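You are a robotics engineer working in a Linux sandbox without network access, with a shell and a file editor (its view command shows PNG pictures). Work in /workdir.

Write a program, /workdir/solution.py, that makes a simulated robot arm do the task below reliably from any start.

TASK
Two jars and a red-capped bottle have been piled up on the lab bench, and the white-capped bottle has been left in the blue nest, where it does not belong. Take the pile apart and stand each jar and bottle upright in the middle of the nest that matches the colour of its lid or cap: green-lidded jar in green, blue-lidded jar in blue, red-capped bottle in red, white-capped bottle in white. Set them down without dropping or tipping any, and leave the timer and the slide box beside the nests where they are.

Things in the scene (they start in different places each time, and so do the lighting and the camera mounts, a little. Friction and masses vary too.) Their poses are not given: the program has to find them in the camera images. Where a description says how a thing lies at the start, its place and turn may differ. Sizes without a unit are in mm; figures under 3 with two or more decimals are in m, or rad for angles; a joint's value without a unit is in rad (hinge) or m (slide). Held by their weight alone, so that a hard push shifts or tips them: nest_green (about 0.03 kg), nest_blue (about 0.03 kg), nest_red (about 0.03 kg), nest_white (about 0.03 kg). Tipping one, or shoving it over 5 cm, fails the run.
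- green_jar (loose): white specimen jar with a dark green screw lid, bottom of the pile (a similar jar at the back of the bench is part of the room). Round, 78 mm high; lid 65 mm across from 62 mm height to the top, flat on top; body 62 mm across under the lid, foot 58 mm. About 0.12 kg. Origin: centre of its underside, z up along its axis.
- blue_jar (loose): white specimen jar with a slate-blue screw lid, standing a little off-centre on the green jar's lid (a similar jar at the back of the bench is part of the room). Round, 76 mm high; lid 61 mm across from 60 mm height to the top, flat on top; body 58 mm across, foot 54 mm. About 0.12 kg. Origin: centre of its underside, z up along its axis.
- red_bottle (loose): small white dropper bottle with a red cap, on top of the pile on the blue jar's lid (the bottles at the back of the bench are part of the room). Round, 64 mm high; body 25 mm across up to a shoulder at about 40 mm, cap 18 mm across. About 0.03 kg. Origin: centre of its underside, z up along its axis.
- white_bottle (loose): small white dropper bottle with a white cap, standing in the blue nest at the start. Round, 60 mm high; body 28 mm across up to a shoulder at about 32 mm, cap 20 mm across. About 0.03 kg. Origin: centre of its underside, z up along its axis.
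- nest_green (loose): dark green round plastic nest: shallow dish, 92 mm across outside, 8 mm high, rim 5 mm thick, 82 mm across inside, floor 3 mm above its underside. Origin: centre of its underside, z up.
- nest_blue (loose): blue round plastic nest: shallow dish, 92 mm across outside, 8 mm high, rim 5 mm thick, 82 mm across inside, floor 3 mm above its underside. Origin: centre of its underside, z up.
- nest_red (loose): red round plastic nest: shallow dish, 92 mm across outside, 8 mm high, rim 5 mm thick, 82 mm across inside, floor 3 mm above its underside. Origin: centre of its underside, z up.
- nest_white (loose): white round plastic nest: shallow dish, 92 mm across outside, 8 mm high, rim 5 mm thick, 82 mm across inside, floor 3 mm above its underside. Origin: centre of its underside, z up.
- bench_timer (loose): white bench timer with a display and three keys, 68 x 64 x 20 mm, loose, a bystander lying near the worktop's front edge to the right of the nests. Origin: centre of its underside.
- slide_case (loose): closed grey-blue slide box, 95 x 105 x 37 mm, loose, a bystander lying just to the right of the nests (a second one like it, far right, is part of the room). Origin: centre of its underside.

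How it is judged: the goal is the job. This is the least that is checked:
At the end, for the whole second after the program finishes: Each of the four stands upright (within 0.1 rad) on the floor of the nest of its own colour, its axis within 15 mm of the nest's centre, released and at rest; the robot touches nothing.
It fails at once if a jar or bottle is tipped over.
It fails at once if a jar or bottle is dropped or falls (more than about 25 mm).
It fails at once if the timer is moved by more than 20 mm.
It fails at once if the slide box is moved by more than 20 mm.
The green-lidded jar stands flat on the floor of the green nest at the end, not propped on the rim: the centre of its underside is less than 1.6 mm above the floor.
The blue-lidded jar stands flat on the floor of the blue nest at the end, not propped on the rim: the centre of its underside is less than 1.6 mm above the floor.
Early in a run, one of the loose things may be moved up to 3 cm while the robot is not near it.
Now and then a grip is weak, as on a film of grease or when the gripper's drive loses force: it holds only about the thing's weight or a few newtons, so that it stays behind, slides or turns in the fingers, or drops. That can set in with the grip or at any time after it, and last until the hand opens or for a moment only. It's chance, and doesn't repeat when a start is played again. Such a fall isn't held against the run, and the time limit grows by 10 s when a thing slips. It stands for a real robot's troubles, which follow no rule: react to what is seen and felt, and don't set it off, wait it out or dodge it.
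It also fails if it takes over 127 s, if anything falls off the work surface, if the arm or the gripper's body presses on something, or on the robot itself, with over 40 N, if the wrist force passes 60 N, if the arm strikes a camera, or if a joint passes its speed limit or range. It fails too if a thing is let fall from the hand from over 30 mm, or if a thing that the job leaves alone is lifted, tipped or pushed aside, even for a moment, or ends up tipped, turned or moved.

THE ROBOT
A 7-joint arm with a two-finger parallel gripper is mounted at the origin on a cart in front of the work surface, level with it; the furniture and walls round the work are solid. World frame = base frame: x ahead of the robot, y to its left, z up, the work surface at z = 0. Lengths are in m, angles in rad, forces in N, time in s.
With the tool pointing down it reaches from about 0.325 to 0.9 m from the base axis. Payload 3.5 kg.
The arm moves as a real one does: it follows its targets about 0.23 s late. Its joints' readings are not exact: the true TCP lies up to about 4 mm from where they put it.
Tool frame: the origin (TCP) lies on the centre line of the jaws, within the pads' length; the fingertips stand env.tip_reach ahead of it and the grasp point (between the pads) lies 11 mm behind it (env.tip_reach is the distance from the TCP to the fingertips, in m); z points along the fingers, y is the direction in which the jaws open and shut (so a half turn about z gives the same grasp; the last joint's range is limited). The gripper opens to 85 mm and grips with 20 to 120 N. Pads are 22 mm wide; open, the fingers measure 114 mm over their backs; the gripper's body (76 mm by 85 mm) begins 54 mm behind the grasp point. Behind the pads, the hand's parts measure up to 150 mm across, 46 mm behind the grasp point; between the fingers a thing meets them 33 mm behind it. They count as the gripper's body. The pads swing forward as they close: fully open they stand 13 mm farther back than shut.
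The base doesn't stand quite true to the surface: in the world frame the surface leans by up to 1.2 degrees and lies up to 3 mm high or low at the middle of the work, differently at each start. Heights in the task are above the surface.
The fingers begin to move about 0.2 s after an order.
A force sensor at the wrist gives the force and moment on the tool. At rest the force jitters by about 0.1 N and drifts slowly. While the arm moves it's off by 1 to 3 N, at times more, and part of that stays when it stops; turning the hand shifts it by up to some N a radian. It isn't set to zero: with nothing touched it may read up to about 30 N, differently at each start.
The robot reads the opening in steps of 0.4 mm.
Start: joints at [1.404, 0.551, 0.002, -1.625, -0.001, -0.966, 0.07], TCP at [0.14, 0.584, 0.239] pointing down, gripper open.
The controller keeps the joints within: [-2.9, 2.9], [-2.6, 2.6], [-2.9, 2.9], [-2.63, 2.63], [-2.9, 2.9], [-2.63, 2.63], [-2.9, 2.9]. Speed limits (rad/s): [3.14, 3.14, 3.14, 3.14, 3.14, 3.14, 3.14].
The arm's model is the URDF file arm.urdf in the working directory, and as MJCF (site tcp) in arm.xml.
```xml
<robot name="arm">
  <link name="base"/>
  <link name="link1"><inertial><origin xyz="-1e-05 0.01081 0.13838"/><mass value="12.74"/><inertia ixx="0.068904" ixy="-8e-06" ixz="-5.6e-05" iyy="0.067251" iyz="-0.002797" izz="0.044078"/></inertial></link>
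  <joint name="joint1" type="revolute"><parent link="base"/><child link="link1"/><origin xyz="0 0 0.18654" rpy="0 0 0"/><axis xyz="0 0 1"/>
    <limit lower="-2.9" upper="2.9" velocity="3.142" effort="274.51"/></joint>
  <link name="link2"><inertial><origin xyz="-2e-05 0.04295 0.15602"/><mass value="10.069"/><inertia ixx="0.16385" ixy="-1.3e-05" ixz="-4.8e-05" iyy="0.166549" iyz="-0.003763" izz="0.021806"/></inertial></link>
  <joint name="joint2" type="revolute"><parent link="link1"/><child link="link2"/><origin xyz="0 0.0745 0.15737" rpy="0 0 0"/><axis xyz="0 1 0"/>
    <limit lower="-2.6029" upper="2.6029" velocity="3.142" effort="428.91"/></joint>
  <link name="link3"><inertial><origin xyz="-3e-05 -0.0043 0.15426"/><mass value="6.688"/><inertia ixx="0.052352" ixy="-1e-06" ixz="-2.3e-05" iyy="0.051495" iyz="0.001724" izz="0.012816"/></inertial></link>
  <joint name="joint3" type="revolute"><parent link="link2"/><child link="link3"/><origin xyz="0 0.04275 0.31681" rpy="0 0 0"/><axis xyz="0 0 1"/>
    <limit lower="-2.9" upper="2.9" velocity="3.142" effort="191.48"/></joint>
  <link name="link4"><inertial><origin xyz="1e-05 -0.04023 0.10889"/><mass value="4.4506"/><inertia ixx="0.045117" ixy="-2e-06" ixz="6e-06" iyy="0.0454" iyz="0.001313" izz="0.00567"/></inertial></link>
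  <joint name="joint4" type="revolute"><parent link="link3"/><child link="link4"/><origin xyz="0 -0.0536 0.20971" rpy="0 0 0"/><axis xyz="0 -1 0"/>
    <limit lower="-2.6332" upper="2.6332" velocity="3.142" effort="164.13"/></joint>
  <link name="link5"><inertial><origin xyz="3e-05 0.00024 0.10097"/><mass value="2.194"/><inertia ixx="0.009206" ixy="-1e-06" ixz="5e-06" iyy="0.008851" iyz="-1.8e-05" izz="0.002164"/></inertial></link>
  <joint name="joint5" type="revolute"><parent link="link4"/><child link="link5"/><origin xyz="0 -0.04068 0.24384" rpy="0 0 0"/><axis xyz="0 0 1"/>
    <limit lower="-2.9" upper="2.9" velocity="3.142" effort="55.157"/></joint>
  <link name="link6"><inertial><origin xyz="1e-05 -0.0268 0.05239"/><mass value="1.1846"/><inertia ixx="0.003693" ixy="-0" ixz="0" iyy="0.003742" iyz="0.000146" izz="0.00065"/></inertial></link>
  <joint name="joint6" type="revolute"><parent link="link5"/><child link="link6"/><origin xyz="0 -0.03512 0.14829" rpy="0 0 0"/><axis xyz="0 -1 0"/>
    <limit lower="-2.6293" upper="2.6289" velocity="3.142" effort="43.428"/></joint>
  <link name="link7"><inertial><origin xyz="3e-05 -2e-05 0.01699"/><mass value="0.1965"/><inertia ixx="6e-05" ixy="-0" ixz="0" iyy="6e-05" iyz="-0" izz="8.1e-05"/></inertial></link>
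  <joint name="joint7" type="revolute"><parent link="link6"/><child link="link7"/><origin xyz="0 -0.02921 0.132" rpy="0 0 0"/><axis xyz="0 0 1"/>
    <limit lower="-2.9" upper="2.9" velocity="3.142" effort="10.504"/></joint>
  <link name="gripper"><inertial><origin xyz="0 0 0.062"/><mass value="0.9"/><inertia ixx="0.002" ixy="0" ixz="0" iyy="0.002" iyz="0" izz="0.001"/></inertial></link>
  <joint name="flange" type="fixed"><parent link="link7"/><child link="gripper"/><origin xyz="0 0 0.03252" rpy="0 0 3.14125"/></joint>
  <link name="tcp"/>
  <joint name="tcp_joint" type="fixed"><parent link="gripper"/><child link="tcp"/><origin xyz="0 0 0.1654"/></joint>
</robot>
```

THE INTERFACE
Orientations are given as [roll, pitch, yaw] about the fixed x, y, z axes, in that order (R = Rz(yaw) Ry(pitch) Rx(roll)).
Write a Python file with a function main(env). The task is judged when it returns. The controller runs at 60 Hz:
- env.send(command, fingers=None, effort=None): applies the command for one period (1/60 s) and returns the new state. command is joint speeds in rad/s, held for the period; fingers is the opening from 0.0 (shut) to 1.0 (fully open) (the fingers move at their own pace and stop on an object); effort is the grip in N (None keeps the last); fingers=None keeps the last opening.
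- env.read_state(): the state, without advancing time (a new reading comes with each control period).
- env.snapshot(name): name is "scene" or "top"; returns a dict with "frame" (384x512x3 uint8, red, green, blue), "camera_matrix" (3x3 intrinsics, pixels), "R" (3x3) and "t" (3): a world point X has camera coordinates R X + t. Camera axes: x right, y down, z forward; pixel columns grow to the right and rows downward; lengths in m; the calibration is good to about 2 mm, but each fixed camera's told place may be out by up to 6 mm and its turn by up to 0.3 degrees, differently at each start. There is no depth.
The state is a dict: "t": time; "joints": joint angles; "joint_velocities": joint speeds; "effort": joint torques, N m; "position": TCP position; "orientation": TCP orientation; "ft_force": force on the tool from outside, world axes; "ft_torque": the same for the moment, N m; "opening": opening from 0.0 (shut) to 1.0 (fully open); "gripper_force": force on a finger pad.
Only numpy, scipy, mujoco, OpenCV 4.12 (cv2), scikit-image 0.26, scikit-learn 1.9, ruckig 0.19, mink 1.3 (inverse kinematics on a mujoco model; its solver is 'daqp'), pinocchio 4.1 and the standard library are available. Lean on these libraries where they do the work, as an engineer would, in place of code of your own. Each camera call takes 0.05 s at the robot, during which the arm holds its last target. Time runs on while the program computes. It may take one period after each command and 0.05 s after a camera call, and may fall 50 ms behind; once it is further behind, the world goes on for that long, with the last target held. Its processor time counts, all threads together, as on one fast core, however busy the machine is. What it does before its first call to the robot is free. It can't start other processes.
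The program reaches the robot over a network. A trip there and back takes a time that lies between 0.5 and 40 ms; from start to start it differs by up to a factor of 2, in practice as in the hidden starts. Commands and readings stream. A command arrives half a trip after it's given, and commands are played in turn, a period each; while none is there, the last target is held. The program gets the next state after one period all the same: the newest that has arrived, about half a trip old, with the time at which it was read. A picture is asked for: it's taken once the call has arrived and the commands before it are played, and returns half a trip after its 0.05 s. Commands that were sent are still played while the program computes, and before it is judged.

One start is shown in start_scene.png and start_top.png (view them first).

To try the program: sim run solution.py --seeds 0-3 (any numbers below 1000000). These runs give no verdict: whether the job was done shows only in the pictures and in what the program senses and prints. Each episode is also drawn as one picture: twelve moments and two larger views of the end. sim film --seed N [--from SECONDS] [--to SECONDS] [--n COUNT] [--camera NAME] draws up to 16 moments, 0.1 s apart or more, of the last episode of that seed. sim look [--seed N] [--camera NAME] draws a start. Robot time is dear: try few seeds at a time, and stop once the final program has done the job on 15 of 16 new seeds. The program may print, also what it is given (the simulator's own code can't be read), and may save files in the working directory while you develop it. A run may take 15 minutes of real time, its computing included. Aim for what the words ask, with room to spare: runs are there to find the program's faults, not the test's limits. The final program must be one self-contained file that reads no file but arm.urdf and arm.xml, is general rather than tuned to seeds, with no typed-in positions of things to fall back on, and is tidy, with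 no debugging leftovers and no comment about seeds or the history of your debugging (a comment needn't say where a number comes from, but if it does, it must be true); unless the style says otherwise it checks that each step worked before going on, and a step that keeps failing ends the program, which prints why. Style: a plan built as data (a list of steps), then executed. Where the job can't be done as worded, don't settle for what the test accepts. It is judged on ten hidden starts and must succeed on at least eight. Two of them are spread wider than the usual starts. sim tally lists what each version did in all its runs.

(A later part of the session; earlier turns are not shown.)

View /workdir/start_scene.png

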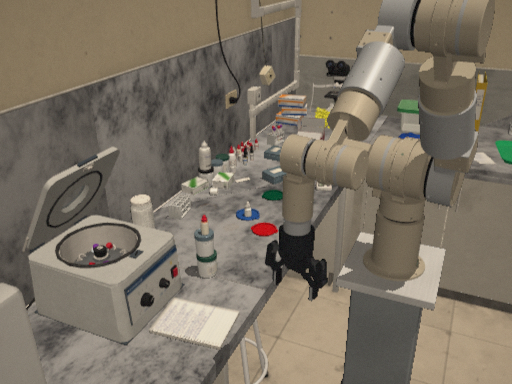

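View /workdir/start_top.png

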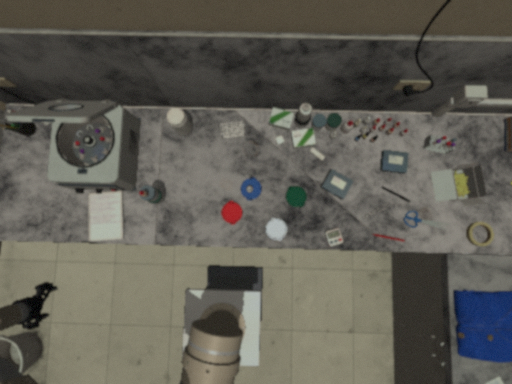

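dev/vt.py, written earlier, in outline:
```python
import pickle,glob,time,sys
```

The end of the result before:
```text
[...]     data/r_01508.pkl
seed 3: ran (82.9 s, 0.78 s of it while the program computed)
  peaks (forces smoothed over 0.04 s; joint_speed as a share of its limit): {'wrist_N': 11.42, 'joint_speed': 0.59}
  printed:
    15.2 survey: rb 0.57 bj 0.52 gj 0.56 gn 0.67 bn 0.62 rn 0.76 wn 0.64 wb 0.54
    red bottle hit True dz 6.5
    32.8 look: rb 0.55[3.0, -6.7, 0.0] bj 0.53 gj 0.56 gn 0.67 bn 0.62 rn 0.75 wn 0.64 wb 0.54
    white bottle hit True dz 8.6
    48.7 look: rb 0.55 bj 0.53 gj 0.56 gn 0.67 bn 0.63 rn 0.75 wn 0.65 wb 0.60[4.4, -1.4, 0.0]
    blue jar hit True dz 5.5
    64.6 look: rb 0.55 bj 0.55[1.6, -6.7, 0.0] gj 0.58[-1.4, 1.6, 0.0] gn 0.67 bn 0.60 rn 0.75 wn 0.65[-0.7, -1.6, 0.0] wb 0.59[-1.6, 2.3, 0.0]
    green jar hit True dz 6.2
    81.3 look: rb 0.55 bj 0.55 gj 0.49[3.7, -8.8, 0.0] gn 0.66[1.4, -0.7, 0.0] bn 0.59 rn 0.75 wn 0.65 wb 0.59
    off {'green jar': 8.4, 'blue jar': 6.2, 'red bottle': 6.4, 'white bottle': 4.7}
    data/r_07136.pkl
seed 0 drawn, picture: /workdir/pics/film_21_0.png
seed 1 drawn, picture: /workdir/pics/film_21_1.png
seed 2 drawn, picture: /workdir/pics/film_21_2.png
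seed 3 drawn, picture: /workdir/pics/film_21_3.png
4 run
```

```bash
cd /workdir; cat > dev/rv.py <<'E'
import sys; sys.path.insert(0,'dev')
from vt import *
def load(f):
    L=pickle.load(open('data/r_%s.pkl'%f,'rb')); sc=Scene({n:Camera(*c) for n,c in L['cams'].items()}); sc.bench=Bench(L['plane']); return L,sc
def at(L,sc,i):
    fr,T=L['looks'][i]; sc.things={k:Placed(SHAPES[k],*v) for k,v in T.items()}; return {n:View(sc.cameras[n],fr[n]) for n in fr}
if __name__=='__main__':
  rows=[]
  for f in sys.argv[1:]:
    L,sc=load(f); V=at(L,sc,0); t=np.array([s['t'] for s in L['st']]); print(f,L['plane']*1000)
    for te,n,a in L['ev']:
        s=L['st'][min(np.searchsorted(t,te),len(t)-1)]
        if n=='grip': T=sc.things[a[0]]; print(n,a,(s['position']-T.base-T.axis*T.shape.grip_height)*1000,s['orientation'])
        if n=='set_down': T=sc.things[a[0].split()[0]+' nest']; print(n,a,(s['position']-T.base)*1000,s['opening']*85,s['gripper_force'])
    V=at(L,sc,-1); rows.append(np.hstack([tile(sc,V,n) for n in sc.things]))
  cv2.imwrite('t.png',np.vstack(rows)[...,::-1])
E
python3 dev/rv.py 08760 02018 01508 07136
```

View /workdir/t.png

```text
08760 [-8.14 10.6  -2.01]
grip ('red bottle',) [ 0.21 -1.23  0.79] [3.14 0.   1.57]
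set_down ('red bottle',) [ 0.13 -0.35 76.96] 22.69320843091335 24.968095765798353
grip ('white bottle',) [ 0.03 -1.11  0.94] [3.14 0.   1.57]
set_down ('white bottle',) [ 1.83 -0.48 71.39] 26.67447306791569 24.682870148972142
grip ('blue jar',) [ 0.3  -1.16  0.9 ] [3.14 0.   1.57]
set_down ('blue jar',) [ 0.8   0.83 99.5 ] 58.52459016393443 27.116196337155998
grip ('green jar',) [-0.32 -0.45  0.88] [3.14 0.   1.57]
set_down ('green jar',) [ -1.78   1.2  100.01] 62.903981264637004 27.9728421557229
02018 [-2.84 -3.54 -3.49]
grip ('red bottle',) [ 0.35 -1.4   0.41] [3.14 0.   1.57]
set_down ('red bottle',) [ 0.35 -1.19 76.51] 23.091334894613585 24.459952195174992
grip ('white bottle',) [-0.29 -1.96  0.75] [-3.14  0.    1.57]
set_down ('white bottle',) [-2.51 -0.37 71.23] 26.27634660421546 24.615296716801822
grip ('blue jar',) [-0.36 -1.43  0.31] [3.14 0.   1.57]
set_down ('blue jar',) [ 0.31  2.29 99.04] 58.92271662763466 27.157281331528793
grip ('green jar',) [-0.21  0.13  0.62] [3.14 0.   1.57]
set_down ('green jar',) [  1.6   -0.25 100.87] 62.505854800936774 27.77329915057635
01508 [-3.09 19.1  -2.11]
grip ('red bottle',) [ 0.6  -0.97  0.93] [3.14 0.   1.57]
set_down ('red bottle',) [ 0.17  1.4  76.3 ] 23.091334894613585 24.516860051080585
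grip ('white bottle',) [-0.11 -0.32  1.04] [3.14 0.   1.57]
set_down ('white bottle',) [-0.13 -1.95 71.17] 26.27634660421546 24.60133101325482
grip ('blue jar',) [-0.05 -0.21  0.95] [3.14 0.   1.57]
set_down ('blue jar',) [-0.32  1.1  99.83] 58.52459016393443 27.26673864099439
grip ('green jar',) [-0.68  0.52  0.98] [3.14 0.   1.57]
set_down ('green jar',) [ -0.91   2.4  100.5 ] 62.505854800936774 27.813870796817355
07136 [14.16  5.85 -4.14]
grip ('red bottle',) [1.54 0.09 4.19] [ 3.13 -0.    1.57]
set_down ('red bottle',) [ 1.65 -1.82 81.55] 22.295081967213115 24.500770276217736
grip ('white bottle',) [ 2.19 -1.94  4.87] [3.13 0.01 1.57]
set_down ('white bottle',) [ 3.13 -0.48 75.32] 25.87822014051522 26.136134513653815
grip ('blue jar',) [1.23 1.13 4.21] [ 3.13 -0.    1.57]
set_down ('blue jar',) [  1.6   -0.88 102.83] 58.52459016393443 27.180563102010638
grip ('green jar',) [1.12 2.41 4.2 ] [ 3.13 -0.    1.57]
set_down ('green jar',) [  1.22  -1.11 106.53] 62.903981264637004 27.803939444711432
```

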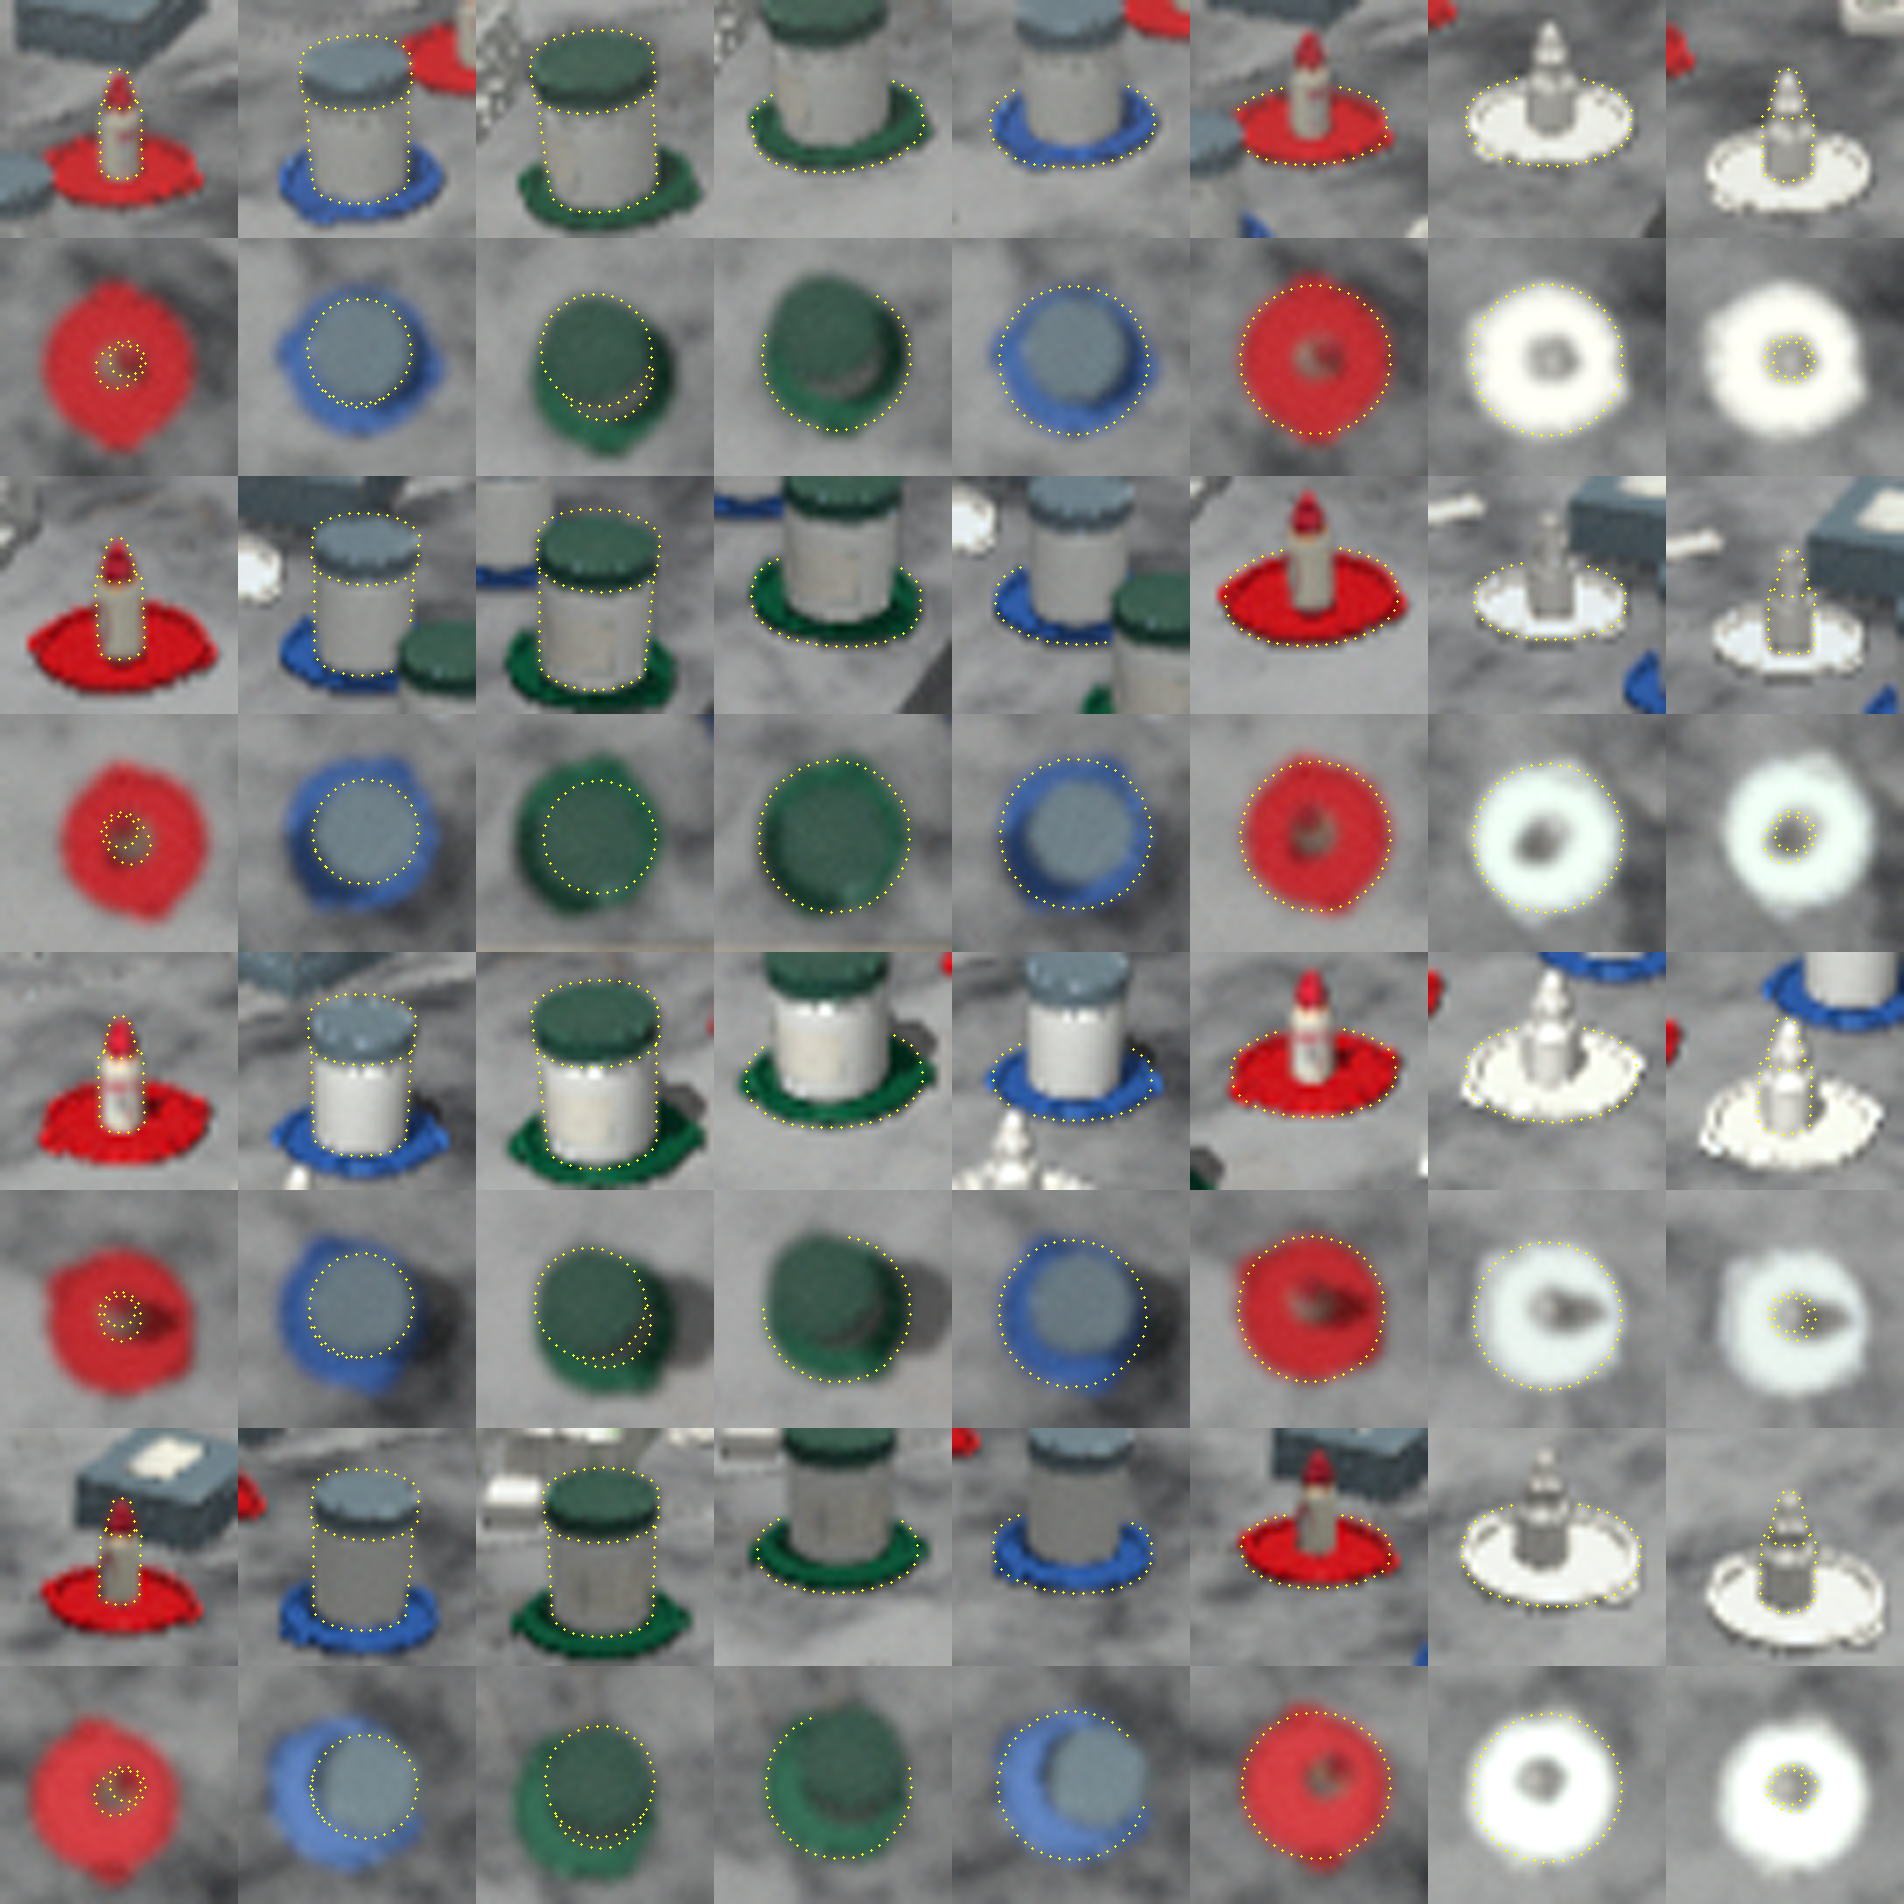

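```bash
cd /workdir; cat > dev/p4.py <<'E'

def main(env):
    np.set_printoptions(precision=1,suppress=True,linewidth=200)
    job=Job(env); arm=job.arm
    print('start',(arm.mean_reading('joints',10)-arm.target)*1000)
    C={}
    for name in ("scene","top"):
        shot=env.snapshot(name); C[name]=Camera(shot["camera_matrix"], shot["R"], -shot["R"].T @ shot["t"])
    arm.order_fingers(0,25); arm.rise(.28); S=[]
    for name,p,tilt in (SHOWINGS[2],SHOWINGS[4]):
        p=np.array(p); R=tool_frame(np.sin(tilt) * unit(p * [1, 1, 0]) - np.cos(tilt) * UP, C[name].eye-p)
        arm.swing(p,R); R=arm.pose()[1]
        for d in ([0,.05,0],[0,-.05,0],[.05,0,0],[-.04,0,0],[0,0,.05],[0,.05,0]):
            arm.line(p+d); arm.line(p); arm.wait(.8); q=arm.mean_reading('joints',8)
            S.append((name,d,job.picture(name),arm.pose(q),(q-arm.target)*1000,(arm.pose(q)[0]-p)*1000))
    arm.swing(LOOKOUT,tool_frame(-UP,heading(0.))); arm.settle(.01)
    V={n:View(C[n],job.picture(n)) for n in C}
    for n,d,f,P,dq,dp in S:
        e,px,ex=find_fingertips(V[n],f,*P); print(n,d,'dq',dq,'dp',dp,'px',(px-C[n].project(e)),round(float(ex),2))
E
python3 - <<'E'
s=open('/workdir/solution.py').read(); open('/workdir/probe4.py','w').write(s+open('/workdir/dev/p4.py').read())
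E
sim run probe4.py --seeds 3-4
```

```text
seed 3: ran (32.22 s, 0.32 s of it while the program computed)
  peaks (forces smoothed over 0.04 s; joint_speed as a share of its limit): {'wrist_N': 2.32, 'joint_speed': 0.59}
  printed:
    start [ 0.1  0.   0.1  0.   0.   0.  -0. ]
    scene [0, 0.05, 0] dq [ 0.6 -8.9 -1.5  0.1 -1.  -0.2  0. ] dp [ 0.5 -0.5  3.7] px [-1.1 -1.9] 1.0
    scene [0, -0.05, 0] dq [ 0.2 -8.9 -1.4  0.  -1.2 -0.1 -0. ] dp [ 0.5 -0.7  3.7] px [-1.1 -2. ] 1.0
    scene [0.05, 0, 0] dq [ 0.4 -8.8 -1.6  0.2 -1.2 -0.2 -0. ] dp [ 0.6 -0.7  3.7] px [-1.1 -1.9] 1.0
    scene [-0.04, 0, 0] dq [ 0.4 -9.1 -1.  -0.  -1.1 -0.1  0. ] dp [ 0.5 -0.4  3.7] px [-1.1 -1.9] 1.0
    scene [0, 0, 0.05] dq [ 0.2 -9.1 -1.5  0.2 -1.1 -0.2 -0. ] dp [ 0.6 -0.7  3.8] px [-1.1 -2. ] 1.0
    scene [0, 0.05, 0] dq [ 0.6 -8.9 -1.5  0.1 -1.1 -0.2  0. ] dp [ 0.5 -0.5  3.7] px [-1.1 -1.9] 1.0
    top [0, 0.05, 0] dq [ 0.7 -9.  -1.6  0.1 -1.  -0.2 -0. ] dp [ 0.2 -0.2  6. ] px [1.6 0.9] 0.98
    top [0, -0.05, 0] dq [ 0.1 -8.9 -1.3  0.  -1.2 -0.1  0. ] dp [ 0.2 -0.4  6. ] px [1.6 0.8] 0.98
    top [0.05, 0, 0] dq [ 0.4 -8.9 -1.9  0.2 -1.1 -0.2 -0. ] dp [ 0.2 -0.6  6.1] px [1.5 0.9] 0.98
    top [-0.04, 0, 0] dq [ 0.4 -9.  -1.  -0.1 -1.1 -0.1  0. ] dp [ 0.2 -0.   6. ] px [1.5 0.6] 0.98
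    top [0, 0, 0.05] dq [ 0.4 -9.2 -1.3  0.1 -1.1 -0.2 -0. ] dp [ 0.2 -0.2  6.2] px [1.6 0.9] 0.98
    top [0, 0.05, 0] dq [ 0.7 -9.  -1.5  0.1 -1.  -0.2 -0. ] dp [ 0.2 -0.2  6. ] px [1.6 0.9] 0.98
seed 4: ran (32.06 s, 0.2 s of it while the program computed)
  peaks (forces smoothed over 0.04 s; joint_speed as a share of its limit): {'wrist_N': 2.26, 'joint_speed': 0.59}
  printed:
    start [ 0.1  0.   0.1 -0.   0.   0.   0. ]
    scene [0, 0.05, 0] dq [ 0.1 -8.8 -1.7  0.1 -1.2 -0.1  0. ] dp [ 0.6 -0.8  3.7] px [-0.4 -1.4] 1.0
    scene [0, -0.05, 0] dq [-0.3 -8.8 -1.6  0.  -1.3 -0.  -0. ] dp [ 0.6 -1.   3.7] px [-0.4 -1.3] 1.0
    scene [0.05, 0, 0] dq [-0.2 -8.7 -1.8  0.2 -1.3 -0.1 -0. ] dp [ 0.6 -1.   3.6] px [-0.4 -1.3] 1.0
    scene [-0.04, 0, 0] dq [-0.1 -9.  -1.2 -0.  -0.9 -0.1  0. ] dp [ 0.5 -0.6  3.7] px [-0.4 -1.4] 1.0
    scene [0, 0, 0.05] dq [-0.3 -8.9 -1.7  0.2 -1.4 -0.1 -0. ] dp [ 0.6 -1.1  3.8] px [-0.4 -1.4] 1.0
    scene [0, 0.05, 0] dq [ 0.1 -8.8 -1.7  0.1 -1.2 -0.1  0. ] dp [ 0.6 -0.8  3.7] px [-0.4 -1.4] 1.0
    top [0, 0.05, 0] dq [ 0.2 -8.8 -1.8  0.1 -1.2 -0.1 -0. ] dp [ 0.2 -0.6  6. ] px [0.2 2.4] 0.94
    top [0, -0.05, 0] dq [-0.4 -8.8 -1.5  0.  -1.3 -0.   0. ] dp [ 0.1 -0.8  6. ] px [0.2 2.4] 0.95
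    top [0.05, 0, 0] dq [-0.1 -8.8 -2.1  0.2 -1.2 -0.1 -0. ] dp [ 0.1 -1.   6. ] px [0.2 2.5] 0.94
    top [-0.04, 0, 0] dq [-0.1 -8.9 -1.3 -0.1 -1.3 -0.   0. ] dp [ 0.2 -0.5  5.9] px [0.1 2.4] 0.94
    top [0, 0, 0.05] dq [-0.1 -9.1 -1.6  0.1 -1.2 -0.2 -0. ] dp [ 0.2 -0.7  6.2] px [0.2 2.4] 0.94
    top [0, 0.05, 0] dq [ 0.2 -8.8 -1.7  0.1 -1.2 -0.1 -0. ] dp [ 0.2 -0.6  6. ] px [0.2 2.4] 0.94
seed 3 drawn, picture: /workdir/pics/film_23_3.png
seed 4 drawn, picture: /workdir/pics/film_23_4.png
2 run
```

```bash
cd /workdir; cat > dev/p5.py <<'E'

def main(env):
    np.set_printoptions(precision=1,suppress=True,linewidth=200)
    job=Job(env); arm=job.arm
    for name in ("scene","top"): env.snapshot(name)
    send=arm.send
    def s(q,**k):
        v=(q-arm.target)*60000; send(q,**k); print(round(arm.state['t'],3),v,(arm.state['joints']-q)*1000)
    def rep(n): arm.wait(.9); print(n,(arm.mean_reading('joints',8)-arm.target)*1000)
    arm.send=s; arm.order_fingers(0,25); arm.rise(.28); arm.send=send; rep('rise')
    for name,p,tilt in SHOWINGS[:2]:
        arm.swing(np.array(p),tool_frame(-UP,heading(1.9))); rep('swing')
E
cat solution.py dev/p5.py > probe4.py; sim run probe4.py --seeds 3
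python3 - <<'E'
import sys; sys.path.insert(0,'dev')
from rv import *
for f in '08760 02018 01508 07136'.split():
    L,sc=load(f); t=np.array([s['t'] for s in L['st']]); k=0; print(f)
    for te,n,a in L['ev']:
        s=L['st'][min(np.searchsorted(t,te),len(t)-1)]
        if n=='lift': V=at(L,sc,k); T=sc.things[a[0]]; d=s['position']-T.base-T.axis*T.shape.grip_height
        if n=='release':
            k+=1; V=at(L,sc,k); T=sc.things[a[0]]; e=s['position']-T.base-T.axis*T.shape.grip_height
            print(a,'pick',d*1000,'place',e*1000,'diff',(e-d)*1000,s['orientation'],[Outline(v,T,sc.blockers(a[0])).best_pixel()-v.camera.project(T.centre) for v in V.values()])
E
```

```text
seed 3: ran (6.67 s)
  peaks (forces smoothed over 0.04 s; joint_speed as a share of its limit): {'wrist_N': 2.21, 'joint_speed': 0.33}
  printed:
    0.125 [0. 0. 0. 0. 0. 0. 0.] [ 0.2  0.   0.1  0.   0.1  0.  -0. ]
    0.142 [ 49.7  18.7 -76.1  25.9  49.   -7.1 -43. ] [-0.7 -0.3  1.4 -0.4 -0.8  0.1  0.7]
    0.158 [ 29.3   5.2 -44.9  21.   28.9 -15.8 -25.4] [-1.2 -0.4  2.1 -0.7 -1.3  0.4  1.1]
    0.175 [ 17.  -10.6 -26.1  25.5  16.8 -36.1 -14.7] [-1.6 -0.2  2.5 -1.2 -1.6  1.   1.4]
    0.192 [  9.6 -29.9 -14.7  37.7   9.4 -67.7  -8.2] [-1.7  0.3  2.7 -1.8 -1.7  2.1  1.5]
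    0.208 [   5.   -53.6   -7.6   56.9    4.8 -110.5   -4.1] [-1.8  1.2  2.9 -2.7 -1.8  3.9  1.6]
    0.225 [   2.1  -81.8   -3.1   82.6    1.8 -164.3   -1.4] [-1.8  2.6  2.9 -4.1 -1.8  6.7  1.6]
    0.242 [   0.1 -113.8   -0.2  113.7   -0.1 -227.5    0.4] [-1.8  4.5  3.  -5.9 -1.8 10.5  1.6]
    0.258 [  -1.1 -145.2    1.6  146.1   -1.4 -291.2    1.6] [-1.7  6.9  3.  -8.3 -1.7 15.3  1.5]
    0.275 [  -1.7 -171.4    2.6  175.4   -2.  -346.7    2.2] [ -1.6   9.7   2.9 -11.   -1.7  21.    1.3]
    0.292 [  -1.9 -191.4    3.   200.2   -2.2 -391.6    2.5] [ -1.5  12.8   2.7 -14.2  -1.6  27.2   1.2]
    0.308 [  -1.9 -205.4    3.   220.4   -2.2 -425.8    2.5] [ -1.5  15.8   2.4 -17.5  -1.6  33.4   1. ]
    0.325 [  -1.8 -213.8    2.7  235.6   -2.  -449.4    2.4] [ -1.4  18.8   2.1 -21.1  -1.5  39.7   0.9]
    0.342 [  -1.5 -216.5    2.3  245.5   -1.7 -462.     2.1] [ -1.3  21.6   1.8 -24.6  -1.5  45.7   0.8]
    0.358 [  -1.1 -214.     1.7  249.8   -1.4 -463.8    1.8] [ -1.2  24.    1.4 -27.9  -1.5  51.4   0.6]
    0.375 [  -0.7 -206.5    1.   248.1   -0.9 -454.6    1.4] [ -1.2  26.1   1.1 -30.9  -1.5  56.4   0.5]
    0.392 [  -0.2 -194.3    0.2  240.    -0.4 -434.3    0.9] [ -1.1  27.6   0.8 -33.5  -1.5  60.8   0.5]
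    0.408 [   0.4 -177.5   -0.6  225.3    0.1 -402.8    0.4] [ -1.   28.6   0.6 -35.6  -1.5  64.1   0.4]
    0.425 [   1.  -156.4   -1.6  203.7    0.7 -360.1   -0.1] [ -0.9  29.    0.4 -37.   -1.5  66.4   0.4]
    0.442 [   1.7 -131.1   -2.6  175.     1.3 -306.1   -0.7] [ -0.9  28.7   0.2 -37.7  -1.5  67.4   0.3]
    0.458 [   2.3 -102.3   -3.6  140.     1.8 -242.3   -1.3] [ -0.8  27.7   0.1 -37.5  -1.5  67.    0.3]
    0.475 [   2.8  -73.8   -4.3  103.4    2.3 -177.2   -1.8] [ -0.7  26.1   0.  -36.6  -1.6  65.3   0.3]
    0.492 [   2.9  -49.4   -4.4   70.8    2.4 -120.3   -1.9] [ -0.7  23.9  -0.1 -34.9  -1.6  62.5   0.3]
    0.508 [  2.7 -30.1  -4.1  44.2   2.3 -74.3  -1.9] [ -0.6  21.3  -0.2 -32.6  -1.7  58.8   0.3]
    0.525 [  2.4 -15.5  -3.6  23.9   2.  -39.4  -1.7] [ -0.5  18.4  -0.3 -30.   -1.7  54.5   0.3]
    0.542 [  1.9  -5.7  -2.9   9.9   1.6 -15.6  -1.4] [ -0.4  15.4  -0.4 -27.1  -1.8  50.    0.3]
    0.558 [ 1.4 -0.6 -2.1  2.3  1.2 -2.9 -1. ] [ -0.3  12.4  -0.5 -24.2  -1.8  45.4   0.3]
    0.575 [ 0.9  0.3 -1.3  0.4  0.7 -0.1 -0.6] [ -0.2   9.5  -0.6 -21.4  -1.8  41.    0.3]
    rise [ 0.5 -8.9 -1.4  0.  -1.1 -0.1 -0. ]
    swing [ 0.6 -9.  -1.4  0.1 -1.  -0.2 -0. ]
    swing [ 0.4 -8.8 -1.6  0.2 -1.3 -0.1  0. ]
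seed 3 drawn, picture: /workdir/pics/film_24_3.png
1 run
08760
('red bottle',) pick [ 0.22 -1.28  0.41] place [ 0.56 -1.58  0.53] diff [ 0.34 -0.3   0.12] [-3.14  0.    1.57] [array([0.  , 0.48]), array([ 0.6 , -0.12])]
('white bottle',) pick [-0.16 -1.22  0.39] place [-0.57  2.37 -0.71] diff [-0.41  3.59 -1.1 ] [-3.14  0.    1.57] [array([0.12, 0.96]), array([-0.12, -0.12])]
('blue jar',) pick [ 0.53 -1.45  0.63] place [-0.01 -2.04  0.45] diff [-0.54 -0.59 -0.19] [-3.14  0.    1.57] [array([-0.24,  0.12]), array([0.36, 0.36])]
('green jar',) pick [ 0.49 -1.24  0.53] place [-2.49 -0.14  1.08] diff [-2.98  1.09  0.55] [3.14 0.   1.57] [array([ 0.12, -0.12]), array([-0.36, -0.24])]
02018
('red bottle',) pick [ 0.48 -1.4   0.42] place [ 0.78 -3.16 -0.43] diff [ 0.3  -1.76 -0.86] [3.14 0.   1.57] [array([-0.12,  0.24]), array([ 0.12, -0.6 ])]
('white bottle',) pick [-0.44 -1.35  0.39] place [  4.43 -10.48  -1.43] diff [ 4.87 -9.13 -1.83] [-3.14  0.    1.57] [array([-0.48, -0.12]), array([-0.12,  0.36])]
('blue jar',) pick [ 0.82 -1.37  0.61] place [ 0.02 -1.39  1.5 ] diff [-0.8  -0.01  0.89] [-3.14  0.    1.57] [array([-0.12, -0.12]), array([-0.12,  0.12])]
('green jar',) pick [ 0.87 -1.28  0.63] place [-2.01  4.8   2.8 ] diff [-2.88  6.08  2.17] [-3.14  0.    1.57] [array([-0.24,  0.48]), array([1.2 , 0.84])]
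01508
('red bottle',) pick [ 0.57 -1.06  0.4 ] place [-1.81  0.21  3.58] diff [-2.38  1.27  3.19] [-3.14  0.    1.57] [array([0.  , 0.36]), array([ 0.24, -0.72])]
('white bottle',) pick [-0.31 -1.1   0.39] place [-3.18  0.18 -0.63] diff [-2.87  1.28 -1.02] [-3.14  0.    1.57] [array([0.  , 0.72]), array([1.2 , 0.24])]
('blue jar',) pick [ 0.91 -0.97  0.57] place [-1.19  2.15  3.52] diff [-2.1   3.12  2.95] [-3.14  0.    1.57] [array([0.12, 0.24]), array([0., 0.])]
('green jar',) pick [ 1.01 -0.9   0.69] place [-1.39 -0.83  2.46] diff [-2.4   0.07  1.76] [3.14 0.   1.57] [array([0.12, 0.  ]), array([-0.12,  0.  ])]
07136
('red bottle',) pick [1.75 0.16 4.3 ] place [-0.64  4.52  6.28] diff [-2.39  4.36  1.98] [3.13 0.01 1.57] [array([0.12, 0.24]), array([ 0.12, -0.48])]
('white bottle',) pick [ 2.3  -2.06  5.  ] place [-1.12  1.09  8.35] diff [-3.41  3.15  3.35] [3.13 0.   1.57] [array([-0.24,  0.84]), array([-0.24,  0.12])]
('blue jar',) pick [2.32 0.59 4.5 ] place [1.09 4.99 5.23] diff [-1.22  4.4   0.74] [3.13 0.01 1.57] [array([ 0.  , -0.36]), array([-0.12,  0.12])]
('green jar',) pick [2.78 0.9  4.47] place [-0.6   7.6   5.99] diff [-3.38  6.7   1.51] [3.13 0.   1.57] [array([ 0.12, -0.24]), array([-1.2 , -0.72])]
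```

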